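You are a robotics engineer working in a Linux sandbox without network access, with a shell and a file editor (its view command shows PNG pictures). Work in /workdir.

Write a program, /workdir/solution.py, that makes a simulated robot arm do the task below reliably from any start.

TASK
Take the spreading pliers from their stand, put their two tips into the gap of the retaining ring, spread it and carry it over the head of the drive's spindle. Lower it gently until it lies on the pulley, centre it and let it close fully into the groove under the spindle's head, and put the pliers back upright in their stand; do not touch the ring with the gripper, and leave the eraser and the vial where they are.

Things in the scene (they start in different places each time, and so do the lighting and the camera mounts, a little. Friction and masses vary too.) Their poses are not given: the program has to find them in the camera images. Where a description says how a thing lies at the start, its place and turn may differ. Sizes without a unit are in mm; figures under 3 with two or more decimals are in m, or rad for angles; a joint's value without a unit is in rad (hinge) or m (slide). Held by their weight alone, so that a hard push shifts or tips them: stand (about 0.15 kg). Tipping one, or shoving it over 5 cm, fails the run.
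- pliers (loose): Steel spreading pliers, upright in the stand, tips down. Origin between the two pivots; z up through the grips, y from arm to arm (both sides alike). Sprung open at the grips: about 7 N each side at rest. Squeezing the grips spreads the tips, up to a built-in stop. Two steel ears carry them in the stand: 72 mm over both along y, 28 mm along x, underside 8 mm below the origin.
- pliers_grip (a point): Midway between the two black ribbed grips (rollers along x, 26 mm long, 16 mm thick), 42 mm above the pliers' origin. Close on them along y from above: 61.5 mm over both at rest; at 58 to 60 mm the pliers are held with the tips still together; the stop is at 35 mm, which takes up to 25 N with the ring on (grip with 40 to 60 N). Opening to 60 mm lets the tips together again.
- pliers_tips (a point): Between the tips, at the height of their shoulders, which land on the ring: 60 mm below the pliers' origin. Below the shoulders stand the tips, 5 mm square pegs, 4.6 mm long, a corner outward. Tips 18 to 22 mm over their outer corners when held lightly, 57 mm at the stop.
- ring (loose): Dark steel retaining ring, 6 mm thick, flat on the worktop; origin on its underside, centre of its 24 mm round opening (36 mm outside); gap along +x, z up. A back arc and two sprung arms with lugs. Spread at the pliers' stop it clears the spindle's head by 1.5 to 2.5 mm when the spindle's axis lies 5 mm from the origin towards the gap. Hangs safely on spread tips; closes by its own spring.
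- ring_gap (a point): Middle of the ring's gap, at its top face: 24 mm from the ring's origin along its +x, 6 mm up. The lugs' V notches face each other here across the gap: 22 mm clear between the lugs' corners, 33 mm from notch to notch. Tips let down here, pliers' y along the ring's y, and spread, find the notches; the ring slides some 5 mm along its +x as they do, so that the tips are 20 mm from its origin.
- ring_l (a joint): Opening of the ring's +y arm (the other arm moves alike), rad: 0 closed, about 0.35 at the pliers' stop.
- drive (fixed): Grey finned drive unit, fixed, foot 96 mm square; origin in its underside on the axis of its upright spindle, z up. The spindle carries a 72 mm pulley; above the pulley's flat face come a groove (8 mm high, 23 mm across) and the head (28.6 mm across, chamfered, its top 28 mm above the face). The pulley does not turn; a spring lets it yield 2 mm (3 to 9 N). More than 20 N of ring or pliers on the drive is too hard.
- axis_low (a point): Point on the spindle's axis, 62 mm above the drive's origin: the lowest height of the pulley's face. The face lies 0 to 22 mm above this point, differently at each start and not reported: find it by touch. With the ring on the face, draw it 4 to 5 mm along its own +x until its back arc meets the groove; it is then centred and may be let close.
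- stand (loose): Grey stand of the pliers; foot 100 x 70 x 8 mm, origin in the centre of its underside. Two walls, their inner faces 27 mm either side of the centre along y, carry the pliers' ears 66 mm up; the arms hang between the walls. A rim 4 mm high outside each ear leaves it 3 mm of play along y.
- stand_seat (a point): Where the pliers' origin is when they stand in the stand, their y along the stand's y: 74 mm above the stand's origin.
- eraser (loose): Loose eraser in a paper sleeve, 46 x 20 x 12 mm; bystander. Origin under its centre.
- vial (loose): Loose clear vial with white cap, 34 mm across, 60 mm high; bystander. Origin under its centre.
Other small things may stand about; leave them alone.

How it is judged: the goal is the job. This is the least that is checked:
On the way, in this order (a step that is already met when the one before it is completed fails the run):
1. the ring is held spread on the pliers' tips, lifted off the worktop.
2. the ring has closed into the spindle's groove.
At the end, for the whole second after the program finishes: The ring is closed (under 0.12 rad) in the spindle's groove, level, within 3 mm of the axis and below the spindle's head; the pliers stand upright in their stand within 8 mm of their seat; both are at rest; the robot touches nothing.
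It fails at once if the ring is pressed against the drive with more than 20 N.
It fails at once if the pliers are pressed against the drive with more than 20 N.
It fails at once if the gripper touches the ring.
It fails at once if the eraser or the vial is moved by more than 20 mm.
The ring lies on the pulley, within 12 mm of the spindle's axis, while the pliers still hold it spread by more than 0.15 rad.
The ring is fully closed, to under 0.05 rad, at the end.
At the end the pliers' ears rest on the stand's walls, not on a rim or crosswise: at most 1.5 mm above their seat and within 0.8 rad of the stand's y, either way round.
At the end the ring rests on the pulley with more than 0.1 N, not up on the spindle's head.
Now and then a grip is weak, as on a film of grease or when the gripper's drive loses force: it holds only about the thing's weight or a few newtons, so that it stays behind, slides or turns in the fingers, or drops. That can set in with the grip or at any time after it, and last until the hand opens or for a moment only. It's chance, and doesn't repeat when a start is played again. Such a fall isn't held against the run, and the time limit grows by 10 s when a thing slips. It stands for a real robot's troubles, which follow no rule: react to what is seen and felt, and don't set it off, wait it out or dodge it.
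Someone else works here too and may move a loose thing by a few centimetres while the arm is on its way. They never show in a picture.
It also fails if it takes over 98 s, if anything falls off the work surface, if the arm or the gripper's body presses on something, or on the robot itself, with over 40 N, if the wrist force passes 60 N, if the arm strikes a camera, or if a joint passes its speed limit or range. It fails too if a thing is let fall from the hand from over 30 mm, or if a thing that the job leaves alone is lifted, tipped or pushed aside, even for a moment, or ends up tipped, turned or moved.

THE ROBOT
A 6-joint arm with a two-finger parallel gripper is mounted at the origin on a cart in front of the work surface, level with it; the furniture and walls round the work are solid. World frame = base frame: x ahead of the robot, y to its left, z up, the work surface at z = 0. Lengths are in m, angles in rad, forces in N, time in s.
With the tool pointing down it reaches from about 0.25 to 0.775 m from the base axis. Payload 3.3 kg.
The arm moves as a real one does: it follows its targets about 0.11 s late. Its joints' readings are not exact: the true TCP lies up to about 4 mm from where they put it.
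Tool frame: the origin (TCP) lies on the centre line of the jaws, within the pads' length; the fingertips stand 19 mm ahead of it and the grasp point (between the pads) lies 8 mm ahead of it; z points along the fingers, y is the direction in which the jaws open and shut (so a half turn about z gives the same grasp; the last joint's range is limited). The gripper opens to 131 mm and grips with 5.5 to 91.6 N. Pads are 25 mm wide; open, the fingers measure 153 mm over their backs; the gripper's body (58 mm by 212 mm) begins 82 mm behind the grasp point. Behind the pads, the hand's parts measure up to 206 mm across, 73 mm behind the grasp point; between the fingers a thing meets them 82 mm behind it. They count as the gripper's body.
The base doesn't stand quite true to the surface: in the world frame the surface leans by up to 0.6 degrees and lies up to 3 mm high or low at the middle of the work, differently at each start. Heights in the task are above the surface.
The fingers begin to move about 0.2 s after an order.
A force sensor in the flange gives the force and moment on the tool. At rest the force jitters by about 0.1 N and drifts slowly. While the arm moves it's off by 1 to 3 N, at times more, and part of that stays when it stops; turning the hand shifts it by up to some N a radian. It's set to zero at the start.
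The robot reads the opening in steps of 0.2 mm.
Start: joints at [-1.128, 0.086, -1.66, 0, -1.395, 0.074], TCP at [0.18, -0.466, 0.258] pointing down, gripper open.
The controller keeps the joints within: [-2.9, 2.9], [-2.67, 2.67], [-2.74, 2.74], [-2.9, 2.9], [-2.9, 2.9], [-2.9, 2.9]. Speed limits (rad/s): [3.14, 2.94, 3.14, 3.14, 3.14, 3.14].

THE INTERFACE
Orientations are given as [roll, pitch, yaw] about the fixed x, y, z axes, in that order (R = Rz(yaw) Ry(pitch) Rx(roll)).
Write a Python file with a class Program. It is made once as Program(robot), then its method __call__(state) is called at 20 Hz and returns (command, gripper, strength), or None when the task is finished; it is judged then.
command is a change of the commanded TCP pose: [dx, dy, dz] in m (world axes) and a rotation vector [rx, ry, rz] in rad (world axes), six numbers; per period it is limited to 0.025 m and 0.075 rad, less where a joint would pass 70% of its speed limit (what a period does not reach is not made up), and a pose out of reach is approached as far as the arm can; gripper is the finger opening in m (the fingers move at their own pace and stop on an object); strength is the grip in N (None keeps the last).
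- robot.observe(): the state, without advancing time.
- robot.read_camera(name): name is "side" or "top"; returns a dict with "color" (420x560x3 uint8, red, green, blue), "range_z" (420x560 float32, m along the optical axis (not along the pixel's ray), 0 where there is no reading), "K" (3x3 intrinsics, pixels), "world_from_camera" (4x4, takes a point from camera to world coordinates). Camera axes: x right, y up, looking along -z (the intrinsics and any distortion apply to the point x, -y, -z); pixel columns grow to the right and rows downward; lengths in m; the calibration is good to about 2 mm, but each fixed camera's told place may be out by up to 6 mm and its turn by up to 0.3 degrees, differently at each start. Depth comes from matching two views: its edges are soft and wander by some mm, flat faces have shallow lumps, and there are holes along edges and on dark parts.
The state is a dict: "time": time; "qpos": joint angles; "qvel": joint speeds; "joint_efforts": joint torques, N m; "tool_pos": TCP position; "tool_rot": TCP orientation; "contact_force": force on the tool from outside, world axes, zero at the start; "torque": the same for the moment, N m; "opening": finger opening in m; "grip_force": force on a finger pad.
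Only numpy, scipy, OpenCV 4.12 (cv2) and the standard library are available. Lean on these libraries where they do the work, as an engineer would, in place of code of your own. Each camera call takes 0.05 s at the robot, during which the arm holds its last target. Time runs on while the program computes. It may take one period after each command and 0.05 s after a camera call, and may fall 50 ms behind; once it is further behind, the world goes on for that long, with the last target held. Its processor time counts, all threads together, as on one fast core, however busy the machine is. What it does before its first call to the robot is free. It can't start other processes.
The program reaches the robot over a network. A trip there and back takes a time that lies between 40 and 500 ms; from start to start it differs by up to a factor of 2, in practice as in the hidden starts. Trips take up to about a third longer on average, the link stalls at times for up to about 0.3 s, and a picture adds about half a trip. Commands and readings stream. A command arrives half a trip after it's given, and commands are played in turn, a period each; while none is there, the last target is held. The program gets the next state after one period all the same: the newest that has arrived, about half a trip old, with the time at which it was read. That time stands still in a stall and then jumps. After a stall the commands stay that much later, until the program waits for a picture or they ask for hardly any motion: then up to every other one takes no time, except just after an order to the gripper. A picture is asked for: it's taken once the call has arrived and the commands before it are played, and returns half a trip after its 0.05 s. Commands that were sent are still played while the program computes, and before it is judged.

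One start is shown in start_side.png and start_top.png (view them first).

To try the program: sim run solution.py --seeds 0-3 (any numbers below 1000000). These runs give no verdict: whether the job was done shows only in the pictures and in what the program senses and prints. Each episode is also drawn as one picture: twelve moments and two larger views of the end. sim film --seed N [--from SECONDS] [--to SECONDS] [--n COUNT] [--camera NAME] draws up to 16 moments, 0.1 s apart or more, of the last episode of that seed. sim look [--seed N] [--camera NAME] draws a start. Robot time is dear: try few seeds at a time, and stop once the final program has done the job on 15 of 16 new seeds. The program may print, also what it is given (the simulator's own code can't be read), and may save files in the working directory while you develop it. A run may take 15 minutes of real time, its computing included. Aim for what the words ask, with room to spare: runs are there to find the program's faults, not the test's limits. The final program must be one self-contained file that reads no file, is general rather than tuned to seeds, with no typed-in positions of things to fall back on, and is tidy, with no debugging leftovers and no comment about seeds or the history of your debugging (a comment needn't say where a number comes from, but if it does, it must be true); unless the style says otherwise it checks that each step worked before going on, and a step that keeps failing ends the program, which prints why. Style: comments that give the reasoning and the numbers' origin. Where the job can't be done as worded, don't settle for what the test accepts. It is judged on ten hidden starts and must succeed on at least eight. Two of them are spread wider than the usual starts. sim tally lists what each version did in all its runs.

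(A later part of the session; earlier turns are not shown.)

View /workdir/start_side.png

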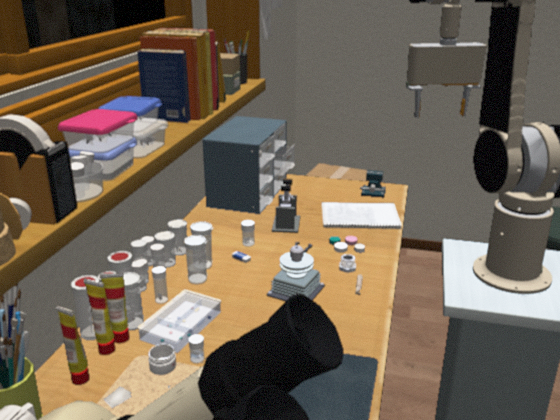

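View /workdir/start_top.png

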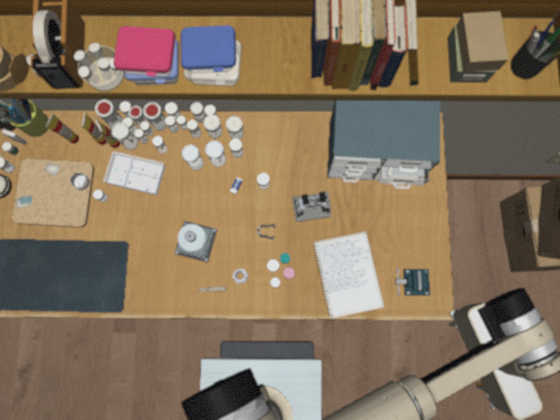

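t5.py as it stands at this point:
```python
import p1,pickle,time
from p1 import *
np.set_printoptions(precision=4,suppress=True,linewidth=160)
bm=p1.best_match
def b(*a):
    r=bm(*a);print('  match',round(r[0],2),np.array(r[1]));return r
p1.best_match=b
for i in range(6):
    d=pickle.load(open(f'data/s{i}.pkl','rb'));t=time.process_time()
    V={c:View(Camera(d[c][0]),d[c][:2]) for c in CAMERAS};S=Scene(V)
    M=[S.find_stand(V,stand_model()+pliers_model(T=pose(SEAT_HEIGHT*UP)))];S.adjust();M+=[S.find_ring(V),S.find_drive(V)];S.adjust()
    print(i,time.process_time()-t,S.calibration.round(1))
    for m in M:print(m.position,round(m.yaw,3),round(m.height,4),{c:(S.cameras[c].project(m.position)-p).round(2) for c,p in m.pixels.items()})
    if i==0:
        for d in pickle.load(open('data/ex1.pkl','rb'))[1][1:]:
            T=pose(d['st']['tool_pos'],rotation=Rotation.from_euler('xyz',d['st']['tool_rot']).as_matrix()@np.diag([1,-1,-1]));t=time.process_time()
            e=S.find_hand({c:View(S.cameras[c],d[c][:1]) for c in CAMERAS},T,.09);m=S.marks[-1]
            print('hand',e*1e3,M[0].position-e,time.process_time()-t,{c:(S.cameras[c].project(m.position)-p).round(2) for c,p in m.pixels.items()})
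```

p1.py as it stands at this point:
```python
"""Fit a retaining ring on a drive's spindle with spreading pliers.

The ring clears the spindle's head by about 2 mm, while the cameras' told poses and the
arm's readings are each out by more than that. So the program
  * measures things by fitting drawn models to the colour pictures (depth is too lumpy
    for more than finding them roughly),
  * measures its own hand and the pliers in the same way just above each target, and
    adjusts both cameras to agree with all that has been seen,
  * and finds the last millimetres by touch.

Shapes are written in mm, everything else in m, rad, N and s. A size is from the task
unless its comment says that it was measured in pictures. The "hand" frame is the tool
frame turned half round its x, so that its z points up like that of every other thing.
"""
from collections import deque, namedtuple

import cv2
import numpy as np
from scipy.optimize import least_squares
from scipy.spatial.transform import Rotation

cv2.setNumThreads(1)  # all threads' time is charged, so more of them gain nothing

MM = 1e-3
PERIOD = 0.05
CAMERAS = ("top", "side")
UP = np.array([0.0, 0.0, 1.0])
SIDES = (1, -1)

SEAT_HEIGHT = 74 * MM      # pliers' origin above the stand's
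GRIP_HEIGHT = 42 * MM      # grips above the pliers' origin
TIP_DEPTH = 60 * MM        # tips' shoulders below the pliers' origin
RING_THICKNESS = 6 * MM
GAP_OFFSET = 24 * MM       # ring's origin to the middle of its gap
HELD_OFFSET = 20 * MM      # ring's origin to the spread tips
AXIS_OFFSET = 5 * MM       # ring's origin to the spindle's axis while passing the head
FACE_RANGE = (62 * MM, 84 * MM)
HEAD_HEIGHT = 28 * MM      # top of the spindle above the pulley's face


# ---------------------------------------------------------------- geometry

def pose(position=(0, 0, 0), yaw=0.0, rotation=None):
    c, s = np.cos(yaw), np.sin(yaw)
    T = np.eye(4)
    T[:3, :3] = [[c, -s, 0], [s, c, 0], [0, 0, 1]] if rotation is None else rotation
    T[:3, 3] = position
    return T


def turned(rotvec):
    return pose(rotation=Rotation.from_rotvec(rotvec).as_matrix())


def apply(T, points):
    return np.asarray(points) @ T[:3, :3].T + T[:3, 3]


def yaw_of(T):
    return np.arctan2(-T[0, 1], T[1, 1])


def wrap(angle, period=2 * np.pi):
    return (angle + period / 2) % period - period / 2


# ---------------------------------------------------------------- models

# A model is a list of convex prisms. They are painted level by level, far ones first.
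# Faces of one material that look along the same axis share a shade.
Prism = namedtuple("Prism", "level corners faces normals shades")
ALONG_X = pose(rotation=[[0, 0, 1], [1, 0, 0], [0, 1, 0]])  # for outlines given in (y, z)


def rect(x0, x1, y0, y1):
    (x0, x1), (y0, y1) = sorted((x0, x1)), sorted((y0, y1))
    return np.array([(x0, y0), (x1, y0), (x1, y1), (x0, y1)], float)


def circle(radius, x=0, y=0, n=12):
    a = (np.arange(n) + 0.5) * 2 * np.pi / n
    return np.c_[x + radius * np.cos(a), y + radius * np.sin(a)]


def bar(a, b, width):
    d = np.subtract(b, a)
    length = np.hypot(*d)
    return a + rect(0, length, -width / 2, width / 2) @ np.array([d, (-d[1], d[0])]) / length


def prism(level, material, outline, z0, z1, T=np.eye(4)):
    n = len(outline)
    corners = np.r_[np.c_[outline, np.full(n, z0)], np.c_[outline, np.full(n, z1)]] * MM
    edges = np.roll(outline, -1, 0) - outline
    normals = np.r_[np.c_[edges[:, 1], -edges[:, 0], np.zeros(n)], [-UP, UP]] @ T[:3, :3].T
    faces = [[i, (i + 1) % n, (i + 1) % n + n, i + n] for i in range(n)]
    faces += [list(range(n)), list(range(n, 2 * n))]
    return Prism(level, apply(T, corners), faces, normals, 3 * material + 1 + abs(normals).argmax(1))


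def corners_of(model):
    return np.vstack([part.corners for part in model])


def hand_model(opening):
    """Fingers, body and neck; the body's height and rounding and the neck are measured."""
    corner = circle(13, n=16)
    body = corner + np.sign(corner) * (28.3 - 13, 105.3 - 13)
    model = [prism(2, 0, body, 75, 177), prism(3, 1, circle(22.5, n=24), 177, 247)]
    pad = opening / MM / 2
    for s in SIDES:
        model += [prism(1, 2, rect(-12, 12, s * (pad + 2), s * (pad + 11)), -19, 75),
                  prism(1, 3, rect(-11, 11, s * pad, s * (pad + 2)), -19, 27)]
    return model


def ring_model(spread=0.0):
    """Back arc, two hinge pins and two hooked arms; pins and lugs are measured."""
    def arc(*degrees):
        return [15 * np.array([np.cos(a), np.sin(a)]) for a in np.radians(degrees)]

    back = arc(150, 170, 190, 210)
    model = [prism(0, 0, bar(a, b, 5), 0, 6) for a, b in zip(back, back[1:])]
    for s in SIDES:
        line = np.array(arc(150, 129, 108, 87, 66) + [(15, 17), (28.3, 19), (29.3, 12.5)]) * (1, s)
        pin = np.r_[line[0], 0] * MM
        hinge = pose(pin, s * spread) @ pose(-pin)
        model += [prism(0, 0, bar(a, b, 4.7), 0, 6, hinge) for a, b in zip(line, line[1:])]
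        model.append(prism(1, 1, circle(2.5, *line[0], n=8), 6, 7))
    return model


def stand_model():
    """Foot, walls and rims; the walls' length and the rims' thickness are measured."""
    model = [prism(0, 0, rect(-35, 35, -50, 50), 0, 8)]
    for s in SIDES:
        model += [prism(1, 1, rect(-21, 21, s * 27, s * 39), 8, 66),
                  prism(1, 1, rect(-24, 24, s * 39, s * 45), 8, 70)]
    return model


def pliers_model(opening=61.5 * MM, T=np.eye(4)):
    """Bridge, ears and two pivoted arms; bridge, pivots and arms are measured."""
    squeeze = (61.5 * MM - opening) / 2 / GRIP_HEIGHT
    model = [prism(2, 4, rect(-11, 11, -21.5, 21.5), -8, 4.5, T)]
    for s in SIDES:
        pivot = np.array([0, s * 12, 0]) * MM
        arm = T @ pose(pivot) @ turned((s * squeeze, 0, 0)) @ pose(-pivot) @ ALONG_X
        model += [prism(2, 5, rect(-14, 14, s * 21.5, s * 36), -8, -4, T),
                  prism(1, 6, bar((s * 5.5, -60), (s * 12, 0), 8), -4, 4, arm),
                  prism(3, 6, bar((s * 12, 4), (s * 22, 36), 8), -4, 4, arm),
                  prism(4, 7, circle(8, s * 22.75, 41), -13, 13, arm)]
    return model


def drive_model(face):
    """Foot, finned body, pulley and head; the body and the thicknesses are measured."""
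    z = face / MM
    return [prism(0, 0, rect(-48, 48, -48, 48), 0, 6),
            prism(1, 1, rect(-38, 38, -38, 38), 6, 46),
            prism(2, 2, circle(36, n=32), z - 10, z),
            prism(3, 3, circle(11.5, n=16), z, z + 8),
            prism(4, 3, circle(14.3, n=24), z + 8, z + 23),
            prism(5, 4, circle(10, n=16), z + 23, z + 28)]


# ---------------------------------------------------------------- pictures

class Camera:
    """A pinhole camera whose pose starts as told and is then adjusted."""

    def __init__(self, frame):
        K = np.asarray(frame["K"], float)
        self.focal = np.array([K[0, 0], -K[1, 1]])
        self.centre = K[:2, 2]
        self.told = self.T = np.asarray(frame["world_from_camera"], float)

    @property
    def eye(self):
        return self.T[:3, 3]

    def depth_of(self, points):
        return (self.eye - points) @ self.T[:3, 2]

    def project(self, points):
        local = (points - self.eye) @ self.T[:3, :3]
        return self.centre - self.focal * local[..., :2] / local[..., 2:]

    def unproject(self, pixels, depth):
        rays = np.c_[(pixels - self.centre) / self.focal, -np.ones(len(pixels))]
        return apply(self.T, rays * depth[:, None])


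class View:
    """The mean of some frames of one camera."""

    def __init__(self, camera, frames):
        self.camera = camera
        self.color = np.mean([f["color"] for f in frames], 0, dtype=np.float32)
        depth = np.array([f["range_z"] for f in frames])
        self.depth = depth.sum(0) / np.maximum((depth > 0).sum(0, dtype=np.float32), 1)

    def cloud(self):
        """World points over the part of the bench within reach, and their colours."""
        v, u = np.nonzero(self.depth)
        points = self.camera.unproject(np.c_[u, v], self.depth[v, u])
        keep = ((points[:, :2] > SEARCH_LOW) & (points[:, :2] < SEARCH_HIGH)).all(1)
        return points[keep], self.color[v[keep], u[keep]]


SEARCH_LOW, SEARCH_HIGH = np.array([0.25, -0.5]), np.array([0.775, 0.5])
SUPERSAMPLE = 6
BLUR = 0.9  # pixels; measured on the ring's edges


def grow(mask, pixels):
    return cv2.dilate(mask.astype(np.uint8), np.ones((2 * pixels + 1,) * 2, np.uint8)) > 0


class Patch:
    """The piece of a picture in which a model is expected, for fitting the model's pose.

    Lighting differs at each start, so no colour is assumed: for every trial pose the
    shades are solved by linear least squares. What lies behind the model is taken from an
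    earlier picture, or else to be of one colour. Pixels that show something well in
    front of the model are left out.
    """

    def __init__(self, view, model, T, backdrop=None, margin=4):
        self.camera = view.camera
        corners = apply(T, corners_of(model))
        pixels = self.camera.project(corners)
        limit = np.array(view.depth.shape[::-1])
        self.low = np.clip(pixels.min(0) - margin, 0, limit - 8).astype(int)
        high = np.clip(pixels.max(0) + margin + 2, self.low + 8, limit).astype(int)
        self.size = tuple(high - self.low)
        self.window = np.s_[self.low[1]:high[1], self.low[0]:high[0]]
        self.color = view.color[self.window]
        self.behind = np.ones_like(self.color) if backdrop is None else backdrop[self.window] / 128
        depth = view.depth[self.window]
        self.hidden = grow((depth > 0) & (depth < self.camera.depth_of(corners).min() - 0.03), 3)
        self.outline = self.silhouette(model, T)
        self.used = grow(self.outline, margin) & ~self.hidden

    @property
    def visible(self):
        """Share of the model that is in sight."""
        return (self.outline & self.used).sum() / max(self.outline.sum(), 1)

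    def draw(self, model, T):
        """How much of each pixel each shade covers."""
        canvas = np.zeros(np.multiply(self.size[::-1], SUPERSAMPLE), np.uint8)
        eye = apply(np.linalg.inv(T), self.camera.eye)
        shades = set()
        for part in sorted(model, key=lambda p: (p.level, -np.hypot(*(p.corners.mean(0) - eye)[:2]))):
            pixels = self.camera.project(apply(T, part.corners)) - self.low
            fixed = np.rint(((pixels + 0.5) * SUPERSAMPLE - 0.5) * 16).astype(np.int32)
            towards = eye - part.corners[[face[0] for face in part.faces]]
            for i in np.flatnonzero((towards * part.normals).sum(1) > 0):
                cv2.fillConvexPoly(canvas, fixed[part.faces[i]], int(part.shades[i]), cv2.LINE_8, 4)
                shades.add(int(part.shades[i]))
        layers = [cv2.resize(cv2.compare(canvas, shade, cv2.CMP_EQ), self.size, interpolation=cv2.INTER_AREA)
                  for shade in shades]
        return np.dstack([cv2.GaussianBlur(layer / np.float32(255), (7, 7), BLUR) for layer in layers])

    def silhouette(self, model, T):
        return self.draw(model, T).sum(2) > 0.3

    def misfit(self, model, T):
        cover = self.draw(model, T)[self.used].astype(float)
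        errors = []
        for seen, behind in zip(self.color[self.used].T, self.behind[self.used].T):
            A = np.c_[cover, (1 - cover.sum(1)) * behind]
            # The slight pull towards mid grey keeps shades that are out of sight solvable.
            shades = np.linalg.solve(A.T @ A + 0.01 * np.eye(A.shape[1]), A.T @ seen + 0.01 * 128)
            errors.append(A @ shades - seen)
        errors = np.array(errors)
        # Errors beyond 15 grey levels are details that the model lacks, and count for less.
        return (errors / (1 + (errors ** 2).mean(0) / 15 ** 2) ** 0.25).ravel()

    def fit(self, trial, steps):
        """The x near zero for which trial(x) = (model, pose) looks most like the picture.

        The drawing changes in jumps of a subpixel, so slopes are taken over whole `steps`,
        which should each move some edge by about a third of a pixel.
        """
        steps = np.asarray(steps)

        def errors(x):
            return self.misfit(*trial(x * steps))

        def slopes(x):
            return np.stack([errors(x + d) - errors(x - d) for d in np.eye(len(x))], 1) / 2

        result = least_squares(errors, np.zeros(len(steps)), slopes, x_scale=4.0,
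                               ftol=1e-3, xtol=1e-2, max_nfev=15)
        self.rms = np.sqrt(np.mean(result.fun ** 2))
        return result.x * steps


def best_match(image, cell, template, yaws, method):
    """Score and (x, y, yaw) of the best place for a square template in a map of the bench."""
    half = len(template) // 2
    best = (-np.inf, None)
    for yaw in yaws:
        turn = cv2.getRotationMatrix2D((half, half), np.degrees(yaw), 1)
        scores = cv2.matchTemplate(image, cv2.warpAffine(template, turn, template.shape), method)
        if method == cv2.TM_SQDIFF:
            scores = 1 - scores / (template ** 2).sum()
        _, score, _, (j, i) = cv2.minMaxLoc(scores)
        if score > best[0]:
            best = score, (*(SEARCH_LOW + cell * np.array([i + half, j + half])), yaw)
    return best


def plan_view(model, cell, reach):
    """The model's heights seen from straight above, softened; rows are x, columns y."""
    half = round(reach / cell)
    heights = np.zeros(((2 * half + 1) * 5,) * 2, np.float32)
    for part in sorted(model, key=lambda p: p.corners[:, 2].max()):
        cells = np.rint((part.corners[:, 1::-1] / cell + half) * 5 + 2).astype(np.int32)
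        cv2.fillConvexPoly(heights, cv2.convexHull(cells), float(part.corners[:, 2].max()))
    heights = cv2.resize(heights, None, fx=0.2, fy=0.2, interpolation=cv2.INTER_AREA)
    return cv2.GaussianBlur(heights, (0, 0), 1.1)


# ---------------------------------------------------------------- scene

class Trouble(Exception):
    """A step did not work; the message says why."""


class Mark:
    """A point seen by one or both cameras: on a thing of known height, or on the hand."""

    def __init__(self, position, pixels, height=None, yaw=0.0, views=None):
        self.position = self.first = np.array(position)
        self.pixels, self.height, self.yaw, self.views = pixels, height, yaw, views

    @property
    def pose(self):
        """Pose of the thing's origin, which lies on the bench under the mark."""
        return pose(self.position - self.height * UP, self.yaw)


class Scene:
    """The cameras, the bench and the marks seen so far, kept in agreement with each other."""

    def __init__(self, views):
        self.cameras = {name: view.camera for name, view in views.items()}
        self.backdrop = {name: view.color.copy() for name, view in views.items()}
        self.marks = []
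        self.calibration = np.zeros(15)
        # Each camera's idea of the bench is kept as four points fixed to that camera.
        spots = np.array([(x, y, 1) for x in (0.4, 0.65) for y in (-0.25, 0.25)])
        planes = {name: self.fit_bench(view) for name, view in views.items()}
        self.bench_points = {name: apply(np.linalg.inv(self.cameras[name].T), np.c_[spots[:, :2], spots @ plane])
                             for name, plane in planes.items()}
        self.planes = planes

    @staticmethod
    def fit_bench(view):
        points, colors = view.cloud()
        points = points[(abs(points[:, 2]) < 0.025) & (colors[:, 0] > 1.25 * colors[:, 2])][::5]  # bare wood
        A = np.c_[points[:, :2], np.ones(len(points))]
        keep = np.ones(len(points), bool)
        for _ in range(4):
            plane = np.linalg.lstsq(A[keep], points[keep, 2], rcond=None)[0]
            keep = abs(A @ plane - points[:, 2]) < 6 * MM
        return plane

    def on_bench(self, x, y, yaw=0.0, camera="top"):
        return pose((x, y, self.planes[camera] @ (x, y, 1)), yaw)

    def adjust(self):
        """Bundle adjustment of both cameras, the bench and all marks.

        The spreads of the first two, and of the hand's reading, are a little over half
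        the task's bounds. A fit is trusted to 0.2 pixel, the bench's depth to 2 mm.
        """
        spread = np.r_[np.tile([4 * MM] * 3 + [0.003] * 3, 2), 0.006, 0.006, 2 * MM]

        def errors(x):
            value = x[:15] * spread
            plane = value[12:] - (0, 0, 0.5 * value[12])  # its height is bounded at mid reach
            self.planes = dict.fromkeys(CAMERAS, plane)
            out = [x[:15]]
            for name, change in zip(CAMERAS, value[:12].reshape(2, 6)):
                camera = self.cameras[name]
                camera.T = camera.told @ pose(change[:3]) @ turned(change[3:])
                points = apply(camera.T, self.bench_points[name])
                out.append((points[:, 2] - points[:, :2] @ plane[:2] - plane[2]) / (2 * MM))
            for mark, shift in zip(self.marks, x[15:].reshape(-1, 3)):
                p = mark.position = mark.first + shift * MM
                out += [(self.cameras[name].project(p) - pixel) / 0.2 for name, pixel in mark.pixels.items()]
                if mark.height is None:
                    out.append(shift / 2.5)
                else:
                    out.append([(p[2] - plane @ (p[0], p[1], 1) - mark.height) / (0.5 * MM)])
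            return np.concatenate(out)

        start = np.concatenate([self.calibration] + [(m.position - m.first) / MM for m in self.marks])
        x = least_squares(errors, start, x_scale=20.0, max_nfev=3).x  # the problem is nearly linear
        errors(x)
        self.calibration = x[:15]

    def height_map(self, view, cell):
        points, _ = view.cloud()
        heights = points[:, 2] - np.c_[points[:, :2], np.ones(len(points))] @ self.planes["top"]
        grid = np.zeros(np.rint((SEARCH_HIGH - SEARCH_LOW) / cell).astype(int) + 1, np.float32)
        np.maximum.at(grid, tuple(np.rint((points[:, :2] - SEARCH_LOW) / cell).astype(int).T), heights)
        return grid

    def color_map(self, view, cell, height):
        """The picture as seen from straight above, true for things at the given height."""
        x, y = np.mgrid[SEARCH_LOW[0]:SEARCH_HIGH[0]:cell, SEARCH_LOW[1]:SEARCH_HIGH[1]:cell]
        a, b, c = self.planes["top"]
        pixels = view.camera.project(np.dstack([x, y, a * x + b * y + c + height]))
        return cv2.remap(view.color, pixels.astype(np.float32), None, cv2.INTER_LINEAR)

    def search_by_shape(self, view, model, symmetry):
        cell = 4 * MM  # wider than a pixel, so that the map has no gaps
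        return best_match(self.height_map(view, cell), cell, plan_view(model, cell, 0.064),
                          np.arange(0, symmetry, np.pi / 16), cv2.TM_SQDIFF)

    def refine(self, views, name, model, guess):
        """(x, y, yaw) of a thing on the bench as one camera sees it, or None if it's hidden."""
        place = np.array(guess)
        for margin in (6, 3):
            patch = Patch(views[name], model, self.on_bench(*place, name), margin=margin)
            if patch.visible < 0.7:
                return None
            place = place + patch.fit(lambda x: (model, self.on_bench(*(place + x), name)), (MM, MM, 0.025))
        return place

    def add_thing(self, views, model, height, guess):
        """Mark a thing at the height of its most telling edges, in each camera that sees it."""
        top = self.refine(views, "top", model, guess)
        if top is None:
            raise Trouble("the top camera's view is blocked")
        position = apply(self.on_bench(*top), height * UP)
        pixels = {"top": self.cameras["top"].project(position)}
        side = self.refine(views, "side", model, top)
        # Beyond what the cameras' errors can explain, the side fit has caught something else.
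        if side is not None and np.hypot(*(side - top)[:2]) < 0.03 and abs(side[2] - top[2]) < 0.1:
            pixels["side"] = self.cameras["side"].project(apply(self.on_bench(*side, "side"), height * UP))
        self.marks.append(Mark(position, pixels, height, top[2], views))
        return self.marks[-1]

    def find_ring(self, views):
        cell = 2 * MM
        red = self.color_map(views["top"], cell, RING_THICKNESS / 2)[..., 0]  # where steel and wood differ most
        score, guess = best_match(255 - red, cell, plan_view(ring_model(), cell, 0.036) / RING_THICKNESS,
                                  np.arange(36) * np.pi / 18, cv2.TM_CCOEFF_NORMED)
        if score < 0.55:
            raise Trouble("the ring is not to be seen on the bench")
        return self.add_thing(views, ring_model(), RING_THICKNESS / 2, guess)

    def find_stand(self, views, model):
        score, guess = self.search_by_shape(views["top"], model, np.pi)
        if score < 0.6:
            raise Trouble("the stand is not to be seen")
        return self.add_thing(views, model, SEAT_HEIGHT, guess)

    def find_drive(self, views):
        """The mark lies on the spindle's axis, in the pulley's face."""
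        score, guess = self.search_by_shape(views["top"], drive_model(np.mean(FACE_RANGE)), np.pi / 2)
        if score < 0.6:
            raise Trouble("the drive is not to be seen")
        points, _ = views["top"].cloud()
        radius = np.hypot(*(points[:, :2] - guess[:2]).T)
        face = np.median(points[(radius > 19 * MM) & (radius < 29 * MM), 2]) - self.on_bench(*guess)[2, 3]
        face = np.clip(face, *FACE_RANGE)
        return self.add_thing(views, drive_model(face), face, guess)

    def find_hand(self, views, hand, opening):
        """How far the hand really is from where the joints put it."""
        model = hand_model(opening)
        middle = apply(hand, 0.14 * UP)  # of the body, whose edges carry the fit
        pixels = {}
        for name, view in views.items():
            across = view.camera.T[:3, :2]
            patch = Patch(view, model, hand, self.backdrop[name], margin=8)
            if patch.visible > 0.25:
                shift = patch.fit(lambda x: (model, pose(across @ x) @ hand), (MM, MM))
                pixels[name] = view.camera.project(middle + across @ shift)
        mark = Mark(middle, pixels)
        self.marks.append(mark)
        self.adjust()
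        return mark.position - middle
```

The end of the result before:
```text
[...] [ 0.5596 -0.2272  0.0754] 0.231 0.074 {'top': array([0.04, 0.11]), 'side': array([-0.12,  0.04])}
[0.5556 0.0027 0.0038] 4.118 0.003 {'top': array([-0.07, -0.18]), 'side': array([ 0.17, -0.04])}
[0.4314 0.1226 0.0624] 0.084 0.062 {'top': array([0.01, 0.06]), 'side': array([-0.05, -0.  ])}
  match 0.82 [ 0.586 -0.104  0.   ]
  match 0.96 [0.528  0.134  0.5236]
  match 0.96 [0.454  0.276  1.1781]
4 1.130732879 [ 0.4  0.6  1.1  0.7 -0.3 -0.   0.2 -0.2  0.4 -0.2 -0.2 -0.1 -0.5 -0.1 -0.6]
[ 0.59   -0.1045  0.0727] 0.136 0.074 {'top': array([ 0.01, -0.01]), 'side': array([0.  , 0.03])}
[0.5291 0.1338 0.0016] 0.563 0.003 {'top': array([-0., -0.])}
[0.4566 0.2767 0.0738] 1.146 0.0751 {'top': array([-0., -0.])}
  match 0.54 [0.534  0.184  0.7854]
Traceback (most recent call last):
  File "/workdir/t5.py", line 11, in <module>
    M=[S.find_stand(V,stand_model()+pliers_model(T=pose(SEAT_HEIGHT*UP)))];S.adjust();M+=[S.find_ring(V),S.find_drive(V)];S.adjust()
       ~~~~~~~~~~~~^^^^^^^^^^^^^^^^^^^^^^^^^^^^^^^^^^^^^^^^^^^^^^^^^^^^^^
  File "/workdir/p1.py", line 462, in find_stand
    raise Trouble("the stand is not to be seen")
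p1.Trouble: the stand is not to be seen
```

```bash
cd /workdir; python3 - <<'E'
s=open('p1.py').read()
s=s.replace('''        scores = cv2.matchTemplate(image, cv2.warpAffine(template, turn, template.shape), method)
        if method == cv2.TM_SQDIFF:
            scores = 1 - scores / (template ** 2).sum()
''','''        shape = cv2.warpAffine(template, turn, template.shape)
        if method == cv2.TM_SQDIFF:  # only the footprint counts, so that neighbours don't matter
            footprint = (shape > 0.2 * MM).astype(np.float32)
            scores = 1 - cv2.matchTemplate(image, shape, method, mask=footprint) / (shape ** 2).sum()
        else:
            scores = cv2.matchTemplate(image, shape, method)
''')
open('p1.py','w').write(s)
E
export OMP_NUM_THREADS=1 OPENBLAS_NUM_THREADS=1; python3 t5.py | grep match
cat > e2.py <<'E'

import pickle
np.set_printoptions(precision=4,suppress=True,linewidth=160)
class Program:
    def __init__(s, robot):
        s.r=robot;s.st=robot.observe();s.T=s.hand();s.g=.131;s.job=s.run();s.log=[];s.pics=[];s.cams={};s.tag=''
    def hand(s): return pose(s.st['tool_pos'],rotation=Rotation.from_euler('xyz',s.st['tool_rot']).as_matrix()@np.diag([1,-1,-1]))
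    def __call__(s, st):
        s.st=st;s.log.append((st,s.T.copy(),s.g,s.tag))
        c=next(s.job,None)
        if c is None: pickle.dump((s.log,s.pics),open('/workdir/data/e2_%d.pkl'%(s.cams['top'].told[0,3]*1e4),'wb'));return None
        s.T[:3,3]+=c[:3];s.T[:3,:3]=Rotation.from_rotvec(c[3:]).as_matrix()@s.T[:3,:3]
        return c,s.g,50
    def wait(s,t):
        for _ in range(int(t*20)):yield np.zeros(6)
    def move(s,T,v=.2):
        w=Rotation.from_matrix(T[:3,:3]@s.T[:3,:3].T).as_rotvec();d=T[:3,3]-s.T[:3,3]
        n=int(20*max(np.linalg.norm(d)/v,np.linalg.norm(w)/.9,.6))+1
        for a in np.diff((1-np.cos(np.linspace(0,np.pi,n+1)))/2):yield np.r_[a*d,a*w]
    def snap(s,tag):
        yield from s.wait(.35)
        d={c:[s.r.read_camera(c) for _ in range(2)] for c in CAMERAS};s.st=s.r.observe();s.pics.append(d|{'st':s.st,'tag':tag})
        V={c:View(s.cams.setdefault(c,Camera(d[c][0])),d[c]) for c in CAMERAS}
        if tag!='start': s.e=s.S.find_hand(V,s.hand(),s.st['opening']);print(tag,s.e*1e3)
        return V
    def touch(s,d,L,F,v=.005):
        yield from s.wait(.5)
        f0=np.mean([l[0]['contact_force'] for l in s.log[-4:]],0)
        for _ in range(int(L/v*20)):
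            if np.linalg.norm(s.st['contact_force']-f0)>F:break
            yield np.r_[d*v/20,0,0,0]
        p=s.st['tool_pos'].copy();print('touch',p,s.st['contact_force']-f0)
        yield np.r_[d*((p-s.T[:3,3])@d),0,0,0]
        yield from s.wait(.5)
    def run(s):
        V=yield from s.snap('start');S=s.S=Scene(V);s.g=.09
        st=S.find_stand(V,stand_model()+pliers_model(T=pose(SEAT_HEIGHT*UP)));S.adjust();ring=S.find_ring(V);dr=S.find_drive(V);S.adjust()
        yield from s.move(st.pose@pose(.25*UP));yield from s.move(st.pose@pose(.165*UP));yield from s.snap('stand')
        G=pose(-s.e)@st.pose@pose(.118*UP);s.tag='grasp'
        yield from s.move(G,.06);s.g=.059;yield from s.wait(1);yield from s.snap('grasped');s.tag='lift'
        yield from s.move(pose(.12*UP)@G,.1);yield from s.snap('lifted')
        R=ring.pose@pose((.023,0,.006+.104));R=pose(R[:3,3],wrap(ring.yaw))
        yield from s.move(pose(.12*UP)@R);yield from s.snap('ringhigh');yield from s.move(pose(.025*UP)@R);yield from s.snap('ring')
        R=pose(-s.e)@ring.pose@pose((.023,0,.006+.104));print('expect',R[:3,3])
        yield from s.move(pose(.008*UP)@R);s.tag='touch';yield from s.touch(-UP,.016,2);yield from s.snap('in');s.tag='spread'
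        for i in range(24):s.g-=.001;yield np.r_[0,0,.0001,0,0,0]
        s.g=.025;yield from s.wait(.8);s.tag='liftring'
        yield from s.move(pose(.03*UP)@s.T,.05);yield from s.snap('held');yield from s.move(pose(.11*UP)@s.T);yield from s.snap('held2')
        a=dr.position-S.cameras['top'].eye;a=np.arctan2(a[1],a[0])
        D=lambda h:pose(dr.position-s.e,a)@pose((.015,0,.006+.107+h))
        yield from s.move(D(.06));yield from s.move(D(.04));yield from s.snap('drive');yield from s.move(D(.034));yield from s.snap('drive2');s.tag='lower';print('expect',D(0)[:3,3])
        yield from s.touch(-UP,.042,2.5,.007);yield from s.snap('down')
E
cat p1.py e2.py > ex2.py; sim run ex2.py --seeds 2-3; ls data
```

```text
  match 0.79 [ 0.554 -0.096  0.   ]
  match 0.93 [0.57   0.026  5.4105]
  match 0.94 [0.454  0.264  1.1781]
  match 0.84 [ 0.578  -0.072   0.1963]
  match 0.97 [0.526  0.136  3.4907]
  match 0.94 [0.534  0.26   0.3927]
  match 0.83 [ 0.574  -0.208   0.1963]
  match 0.95 [0.438  0.112  1.3963]
  match 0.94 [0.55   0.208  1.1781]
  match 0.76 [ 0.562  -0.228   0.1963]
  match 0.92 [0.554  0.002  4.1888]
  match 0.97 [0.43   0.124  0.1963]
  match 0.84 [ 0.586 -0.104  0.   ]
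  match 0.96 [0.528  0.134  0.5236]
  match 0.96 [0.454  0.276  1.1781]
  match 0.8 [ 0.578  -0.24    2.9452]
  match 0.94 [ 0.544  -0.068   0.1745]
  match 0.95 [0.534  0.188  1.3744]
seed 2: stopped at 42.55 s: the program stopped with an error, or used up its computing time (42.55 s, 6.33 s of it while the program computed)
  peaks (forces smoothed over 0.04 s; joint_speed as a share of its limit): {'wrist_N': 11.04, 'joint_speed': 0.45}; upsets: ['ring was moved 19 mm at 16.5 s']
  printed:
    Traceback (most recent call last):
      File "/workdir/ex2.py", line 504, in __call__
        if c is None: pickle.dump((s.log,s.pics),open('/workdir/data/e2_%d.pkl'%(s.cams['top'].told[0,3]*1e4),'wb'));return None
                      ~~~~~~~~~~~^^^^^^^^^^^^^^^^^^^^^^^^^^^^^^^^^^^^^^^^^^^^^^^^^^^^^^^^^^^^^^^^^^^^^^^^^^^^^^^^^^^
    OSError: [Errno 27] File too large
    stand [2.1695 1.9042 5.3031]
    grasped [0.8064 1.2009 3.9917]
    lifted [0.7539 0.7666 2.795 ]
    ringhigh [-0.3697  0.0554  2.4515]
    ring [-0.3446  0.2861  1.889 ]
    expect [0.4353 0.132  0.1032]
    touch [0.4354 0.1318 0.1082] [-0.5128 -0.0854  2.0361]
    in [-0.1963  0.3292  0.8898]
    held [-0.3072  0.1707  1.9523]
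    held2 [-0.2349  0.1277  1.5784]
    drive [-0.2971  0.2179  2.1236]
    drive2 [-0.436   0.5752  2.0551]
    expect [0.5562 0.2162 0.1822]
    touch [0.5562 0.2166 0.1807] [-0.5595  0.5454  2.9298]
    down [-0.0673  0.1983  1.6544]
seed 3: stopped at 46.92 s: the program stopped with an error, or used up its computing time (46.92 s, 4.72 s of it while the program computed)
  peaks (forces smoothed over 0.04 s; joint_speed as a share of its limit): {'wrist_N': 10.1, 'joint_speed': 0.51}; upsets: ['ring was moved 25 mm at 5.1 s']
  printed:
    Traceback (most recent call last):
      File "/workdir/ex2.py", line 504, in __call__
        if c is None: pickle.dump((s.log,s.pics),open('/workdir/data/e2_%d.pkl'%(s.cams['top'].told[0,3]*1e4),'wb'));return None
                      ~~~~~~~~~~~^^^^^^^^^^^^^^^^^^^^^^^^^^^^^^^^^^^^^^^^^^^^^^^^^^^^^^^^^^^^^^^^^^^^^^^^^^^^^^^^^^^
    OSError: [Errno 27] File too large
    stand [0.4321 1.1955 6.5054]
    grasped [0.0167 0.9238 4.8031]
    lifted [0.3002 0.7306 4.055 ]
    ringhigh [-0.0079 -0.4165  2.7572]
    ring [-0.5548  0.1027  2.3445]
    expect [ 0.5423 -0.0177  0.1019]
    touch [ 0.5425 -0.018   0.1037] [-0.2508 -0.0686  3.0779]
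    in [-0.3649 -0.114   1.8548]
    held [-0.5173  0.3402  1.7431]
    held2 [0.1694 0.04   1.6881]
    drive [-0.5772 -0.0559  1.5602]
    drive2 [-0.4518 -0.2122  1.3217]
    expect [0.4413 0.1328 0.167 ]
    touch [0.4415 0.1323 0.1671] [-0.5313  0.3826  2.6101]
    down [-0.5527 -0.1744  1.0757]
seed 2 drawn, picture: /workdir/pics/film_9_2.png
seed 3 drawn, picture: /workdir/pics/film_9_3.png
2 run
e2_2555.pkl
e2_2589.pkl
ex1.pkl
s0.pkl
s1.pkl
s2.pkl
s3.pkl
s4.pkl
s5.pkl
```

View /workdir/pics/film_9_2.png

```bash
cd /workdir; ls -la data; cat > rec.py <<'E'
import pickle
for n,o in(('2555',2),('2589',3)):
    u=pickle._Unpickler(open(f'data/e2_{n}.pkl','rb'))
    try:u.load()
    except Exception as e:print(type(e))
    log=u.memo[0];pics=[v for v in u.memo.values() if isinstance(v,dict) and 'tag' in v]
    print(len(log),[p['tag'] for p in pics]);pickle.dump((log,pics),open(f'data/r{o}.pkl','wb'))
E
python3 rec.py
```

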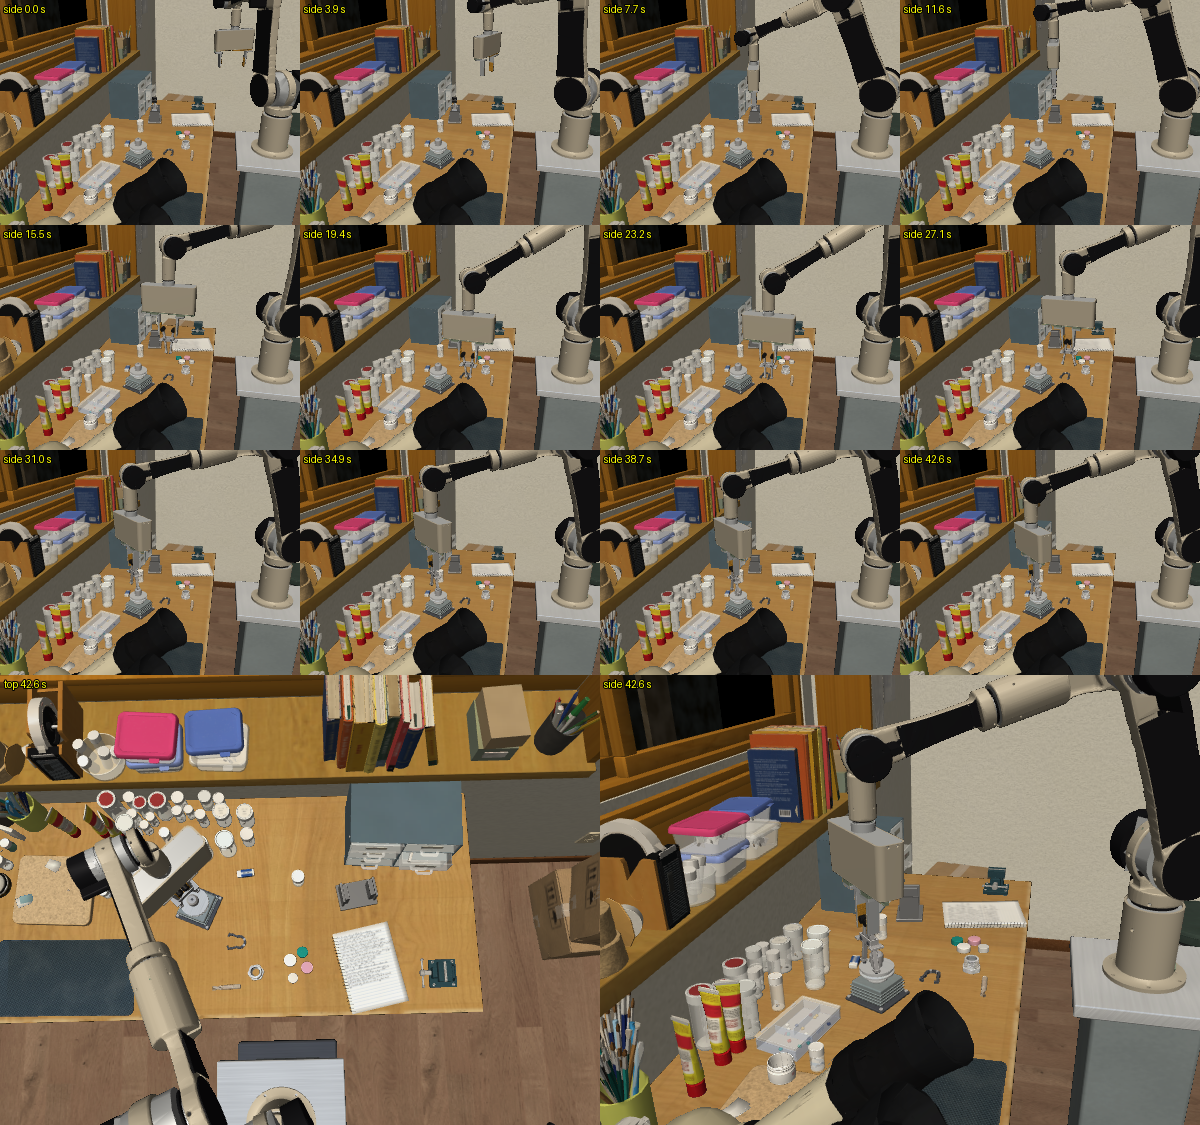

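```text
total 259868
drwxr-xr-x 2 agent agent     4096 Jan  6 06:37 .
drwxr-xr-x 4 agent agent     4096 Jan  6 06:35 ..
-rw-r--r-- 1 agent agent 67108864 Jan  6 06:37 e2_2555.pkl
-rw-r--r-- 1 agent agent 67108864 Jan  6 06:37 e2_2589.pkl
-rw-r--r-- 1 agent agent 52817217 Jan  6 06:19 ex1.pkl
-rw-r--r-- 1 agent agent 13175000 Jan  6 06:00 s0.pkl
-rw-r--r-- 1 agent agent 13175000 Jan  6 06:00 s1.pkl
-rw-r--r-- 1 agent agent 13175000 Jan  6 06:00 s2.pkl
-rw-r--r-- 1 agent agent 13175000 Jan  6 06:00 s3.pkl
-rw-r--r-- 1 agent agent 13175000 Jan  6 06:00 s4.pkl
-rw-r--r-- 1 agent agent 13175000 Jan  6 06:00 s5.pkl
<class 'EOFError'>
551 ['start', 'stand', 'grasped', 'lifted', 'ringhigh', 'ring', 'in', 'held', 'held2', 'drive']
<class 'EOFError'>
623 ['start', 'stand', 'grasped', 'lifted', 'ringhigh', 'ring', 'in', 'held', 'held2', 'drive']
```

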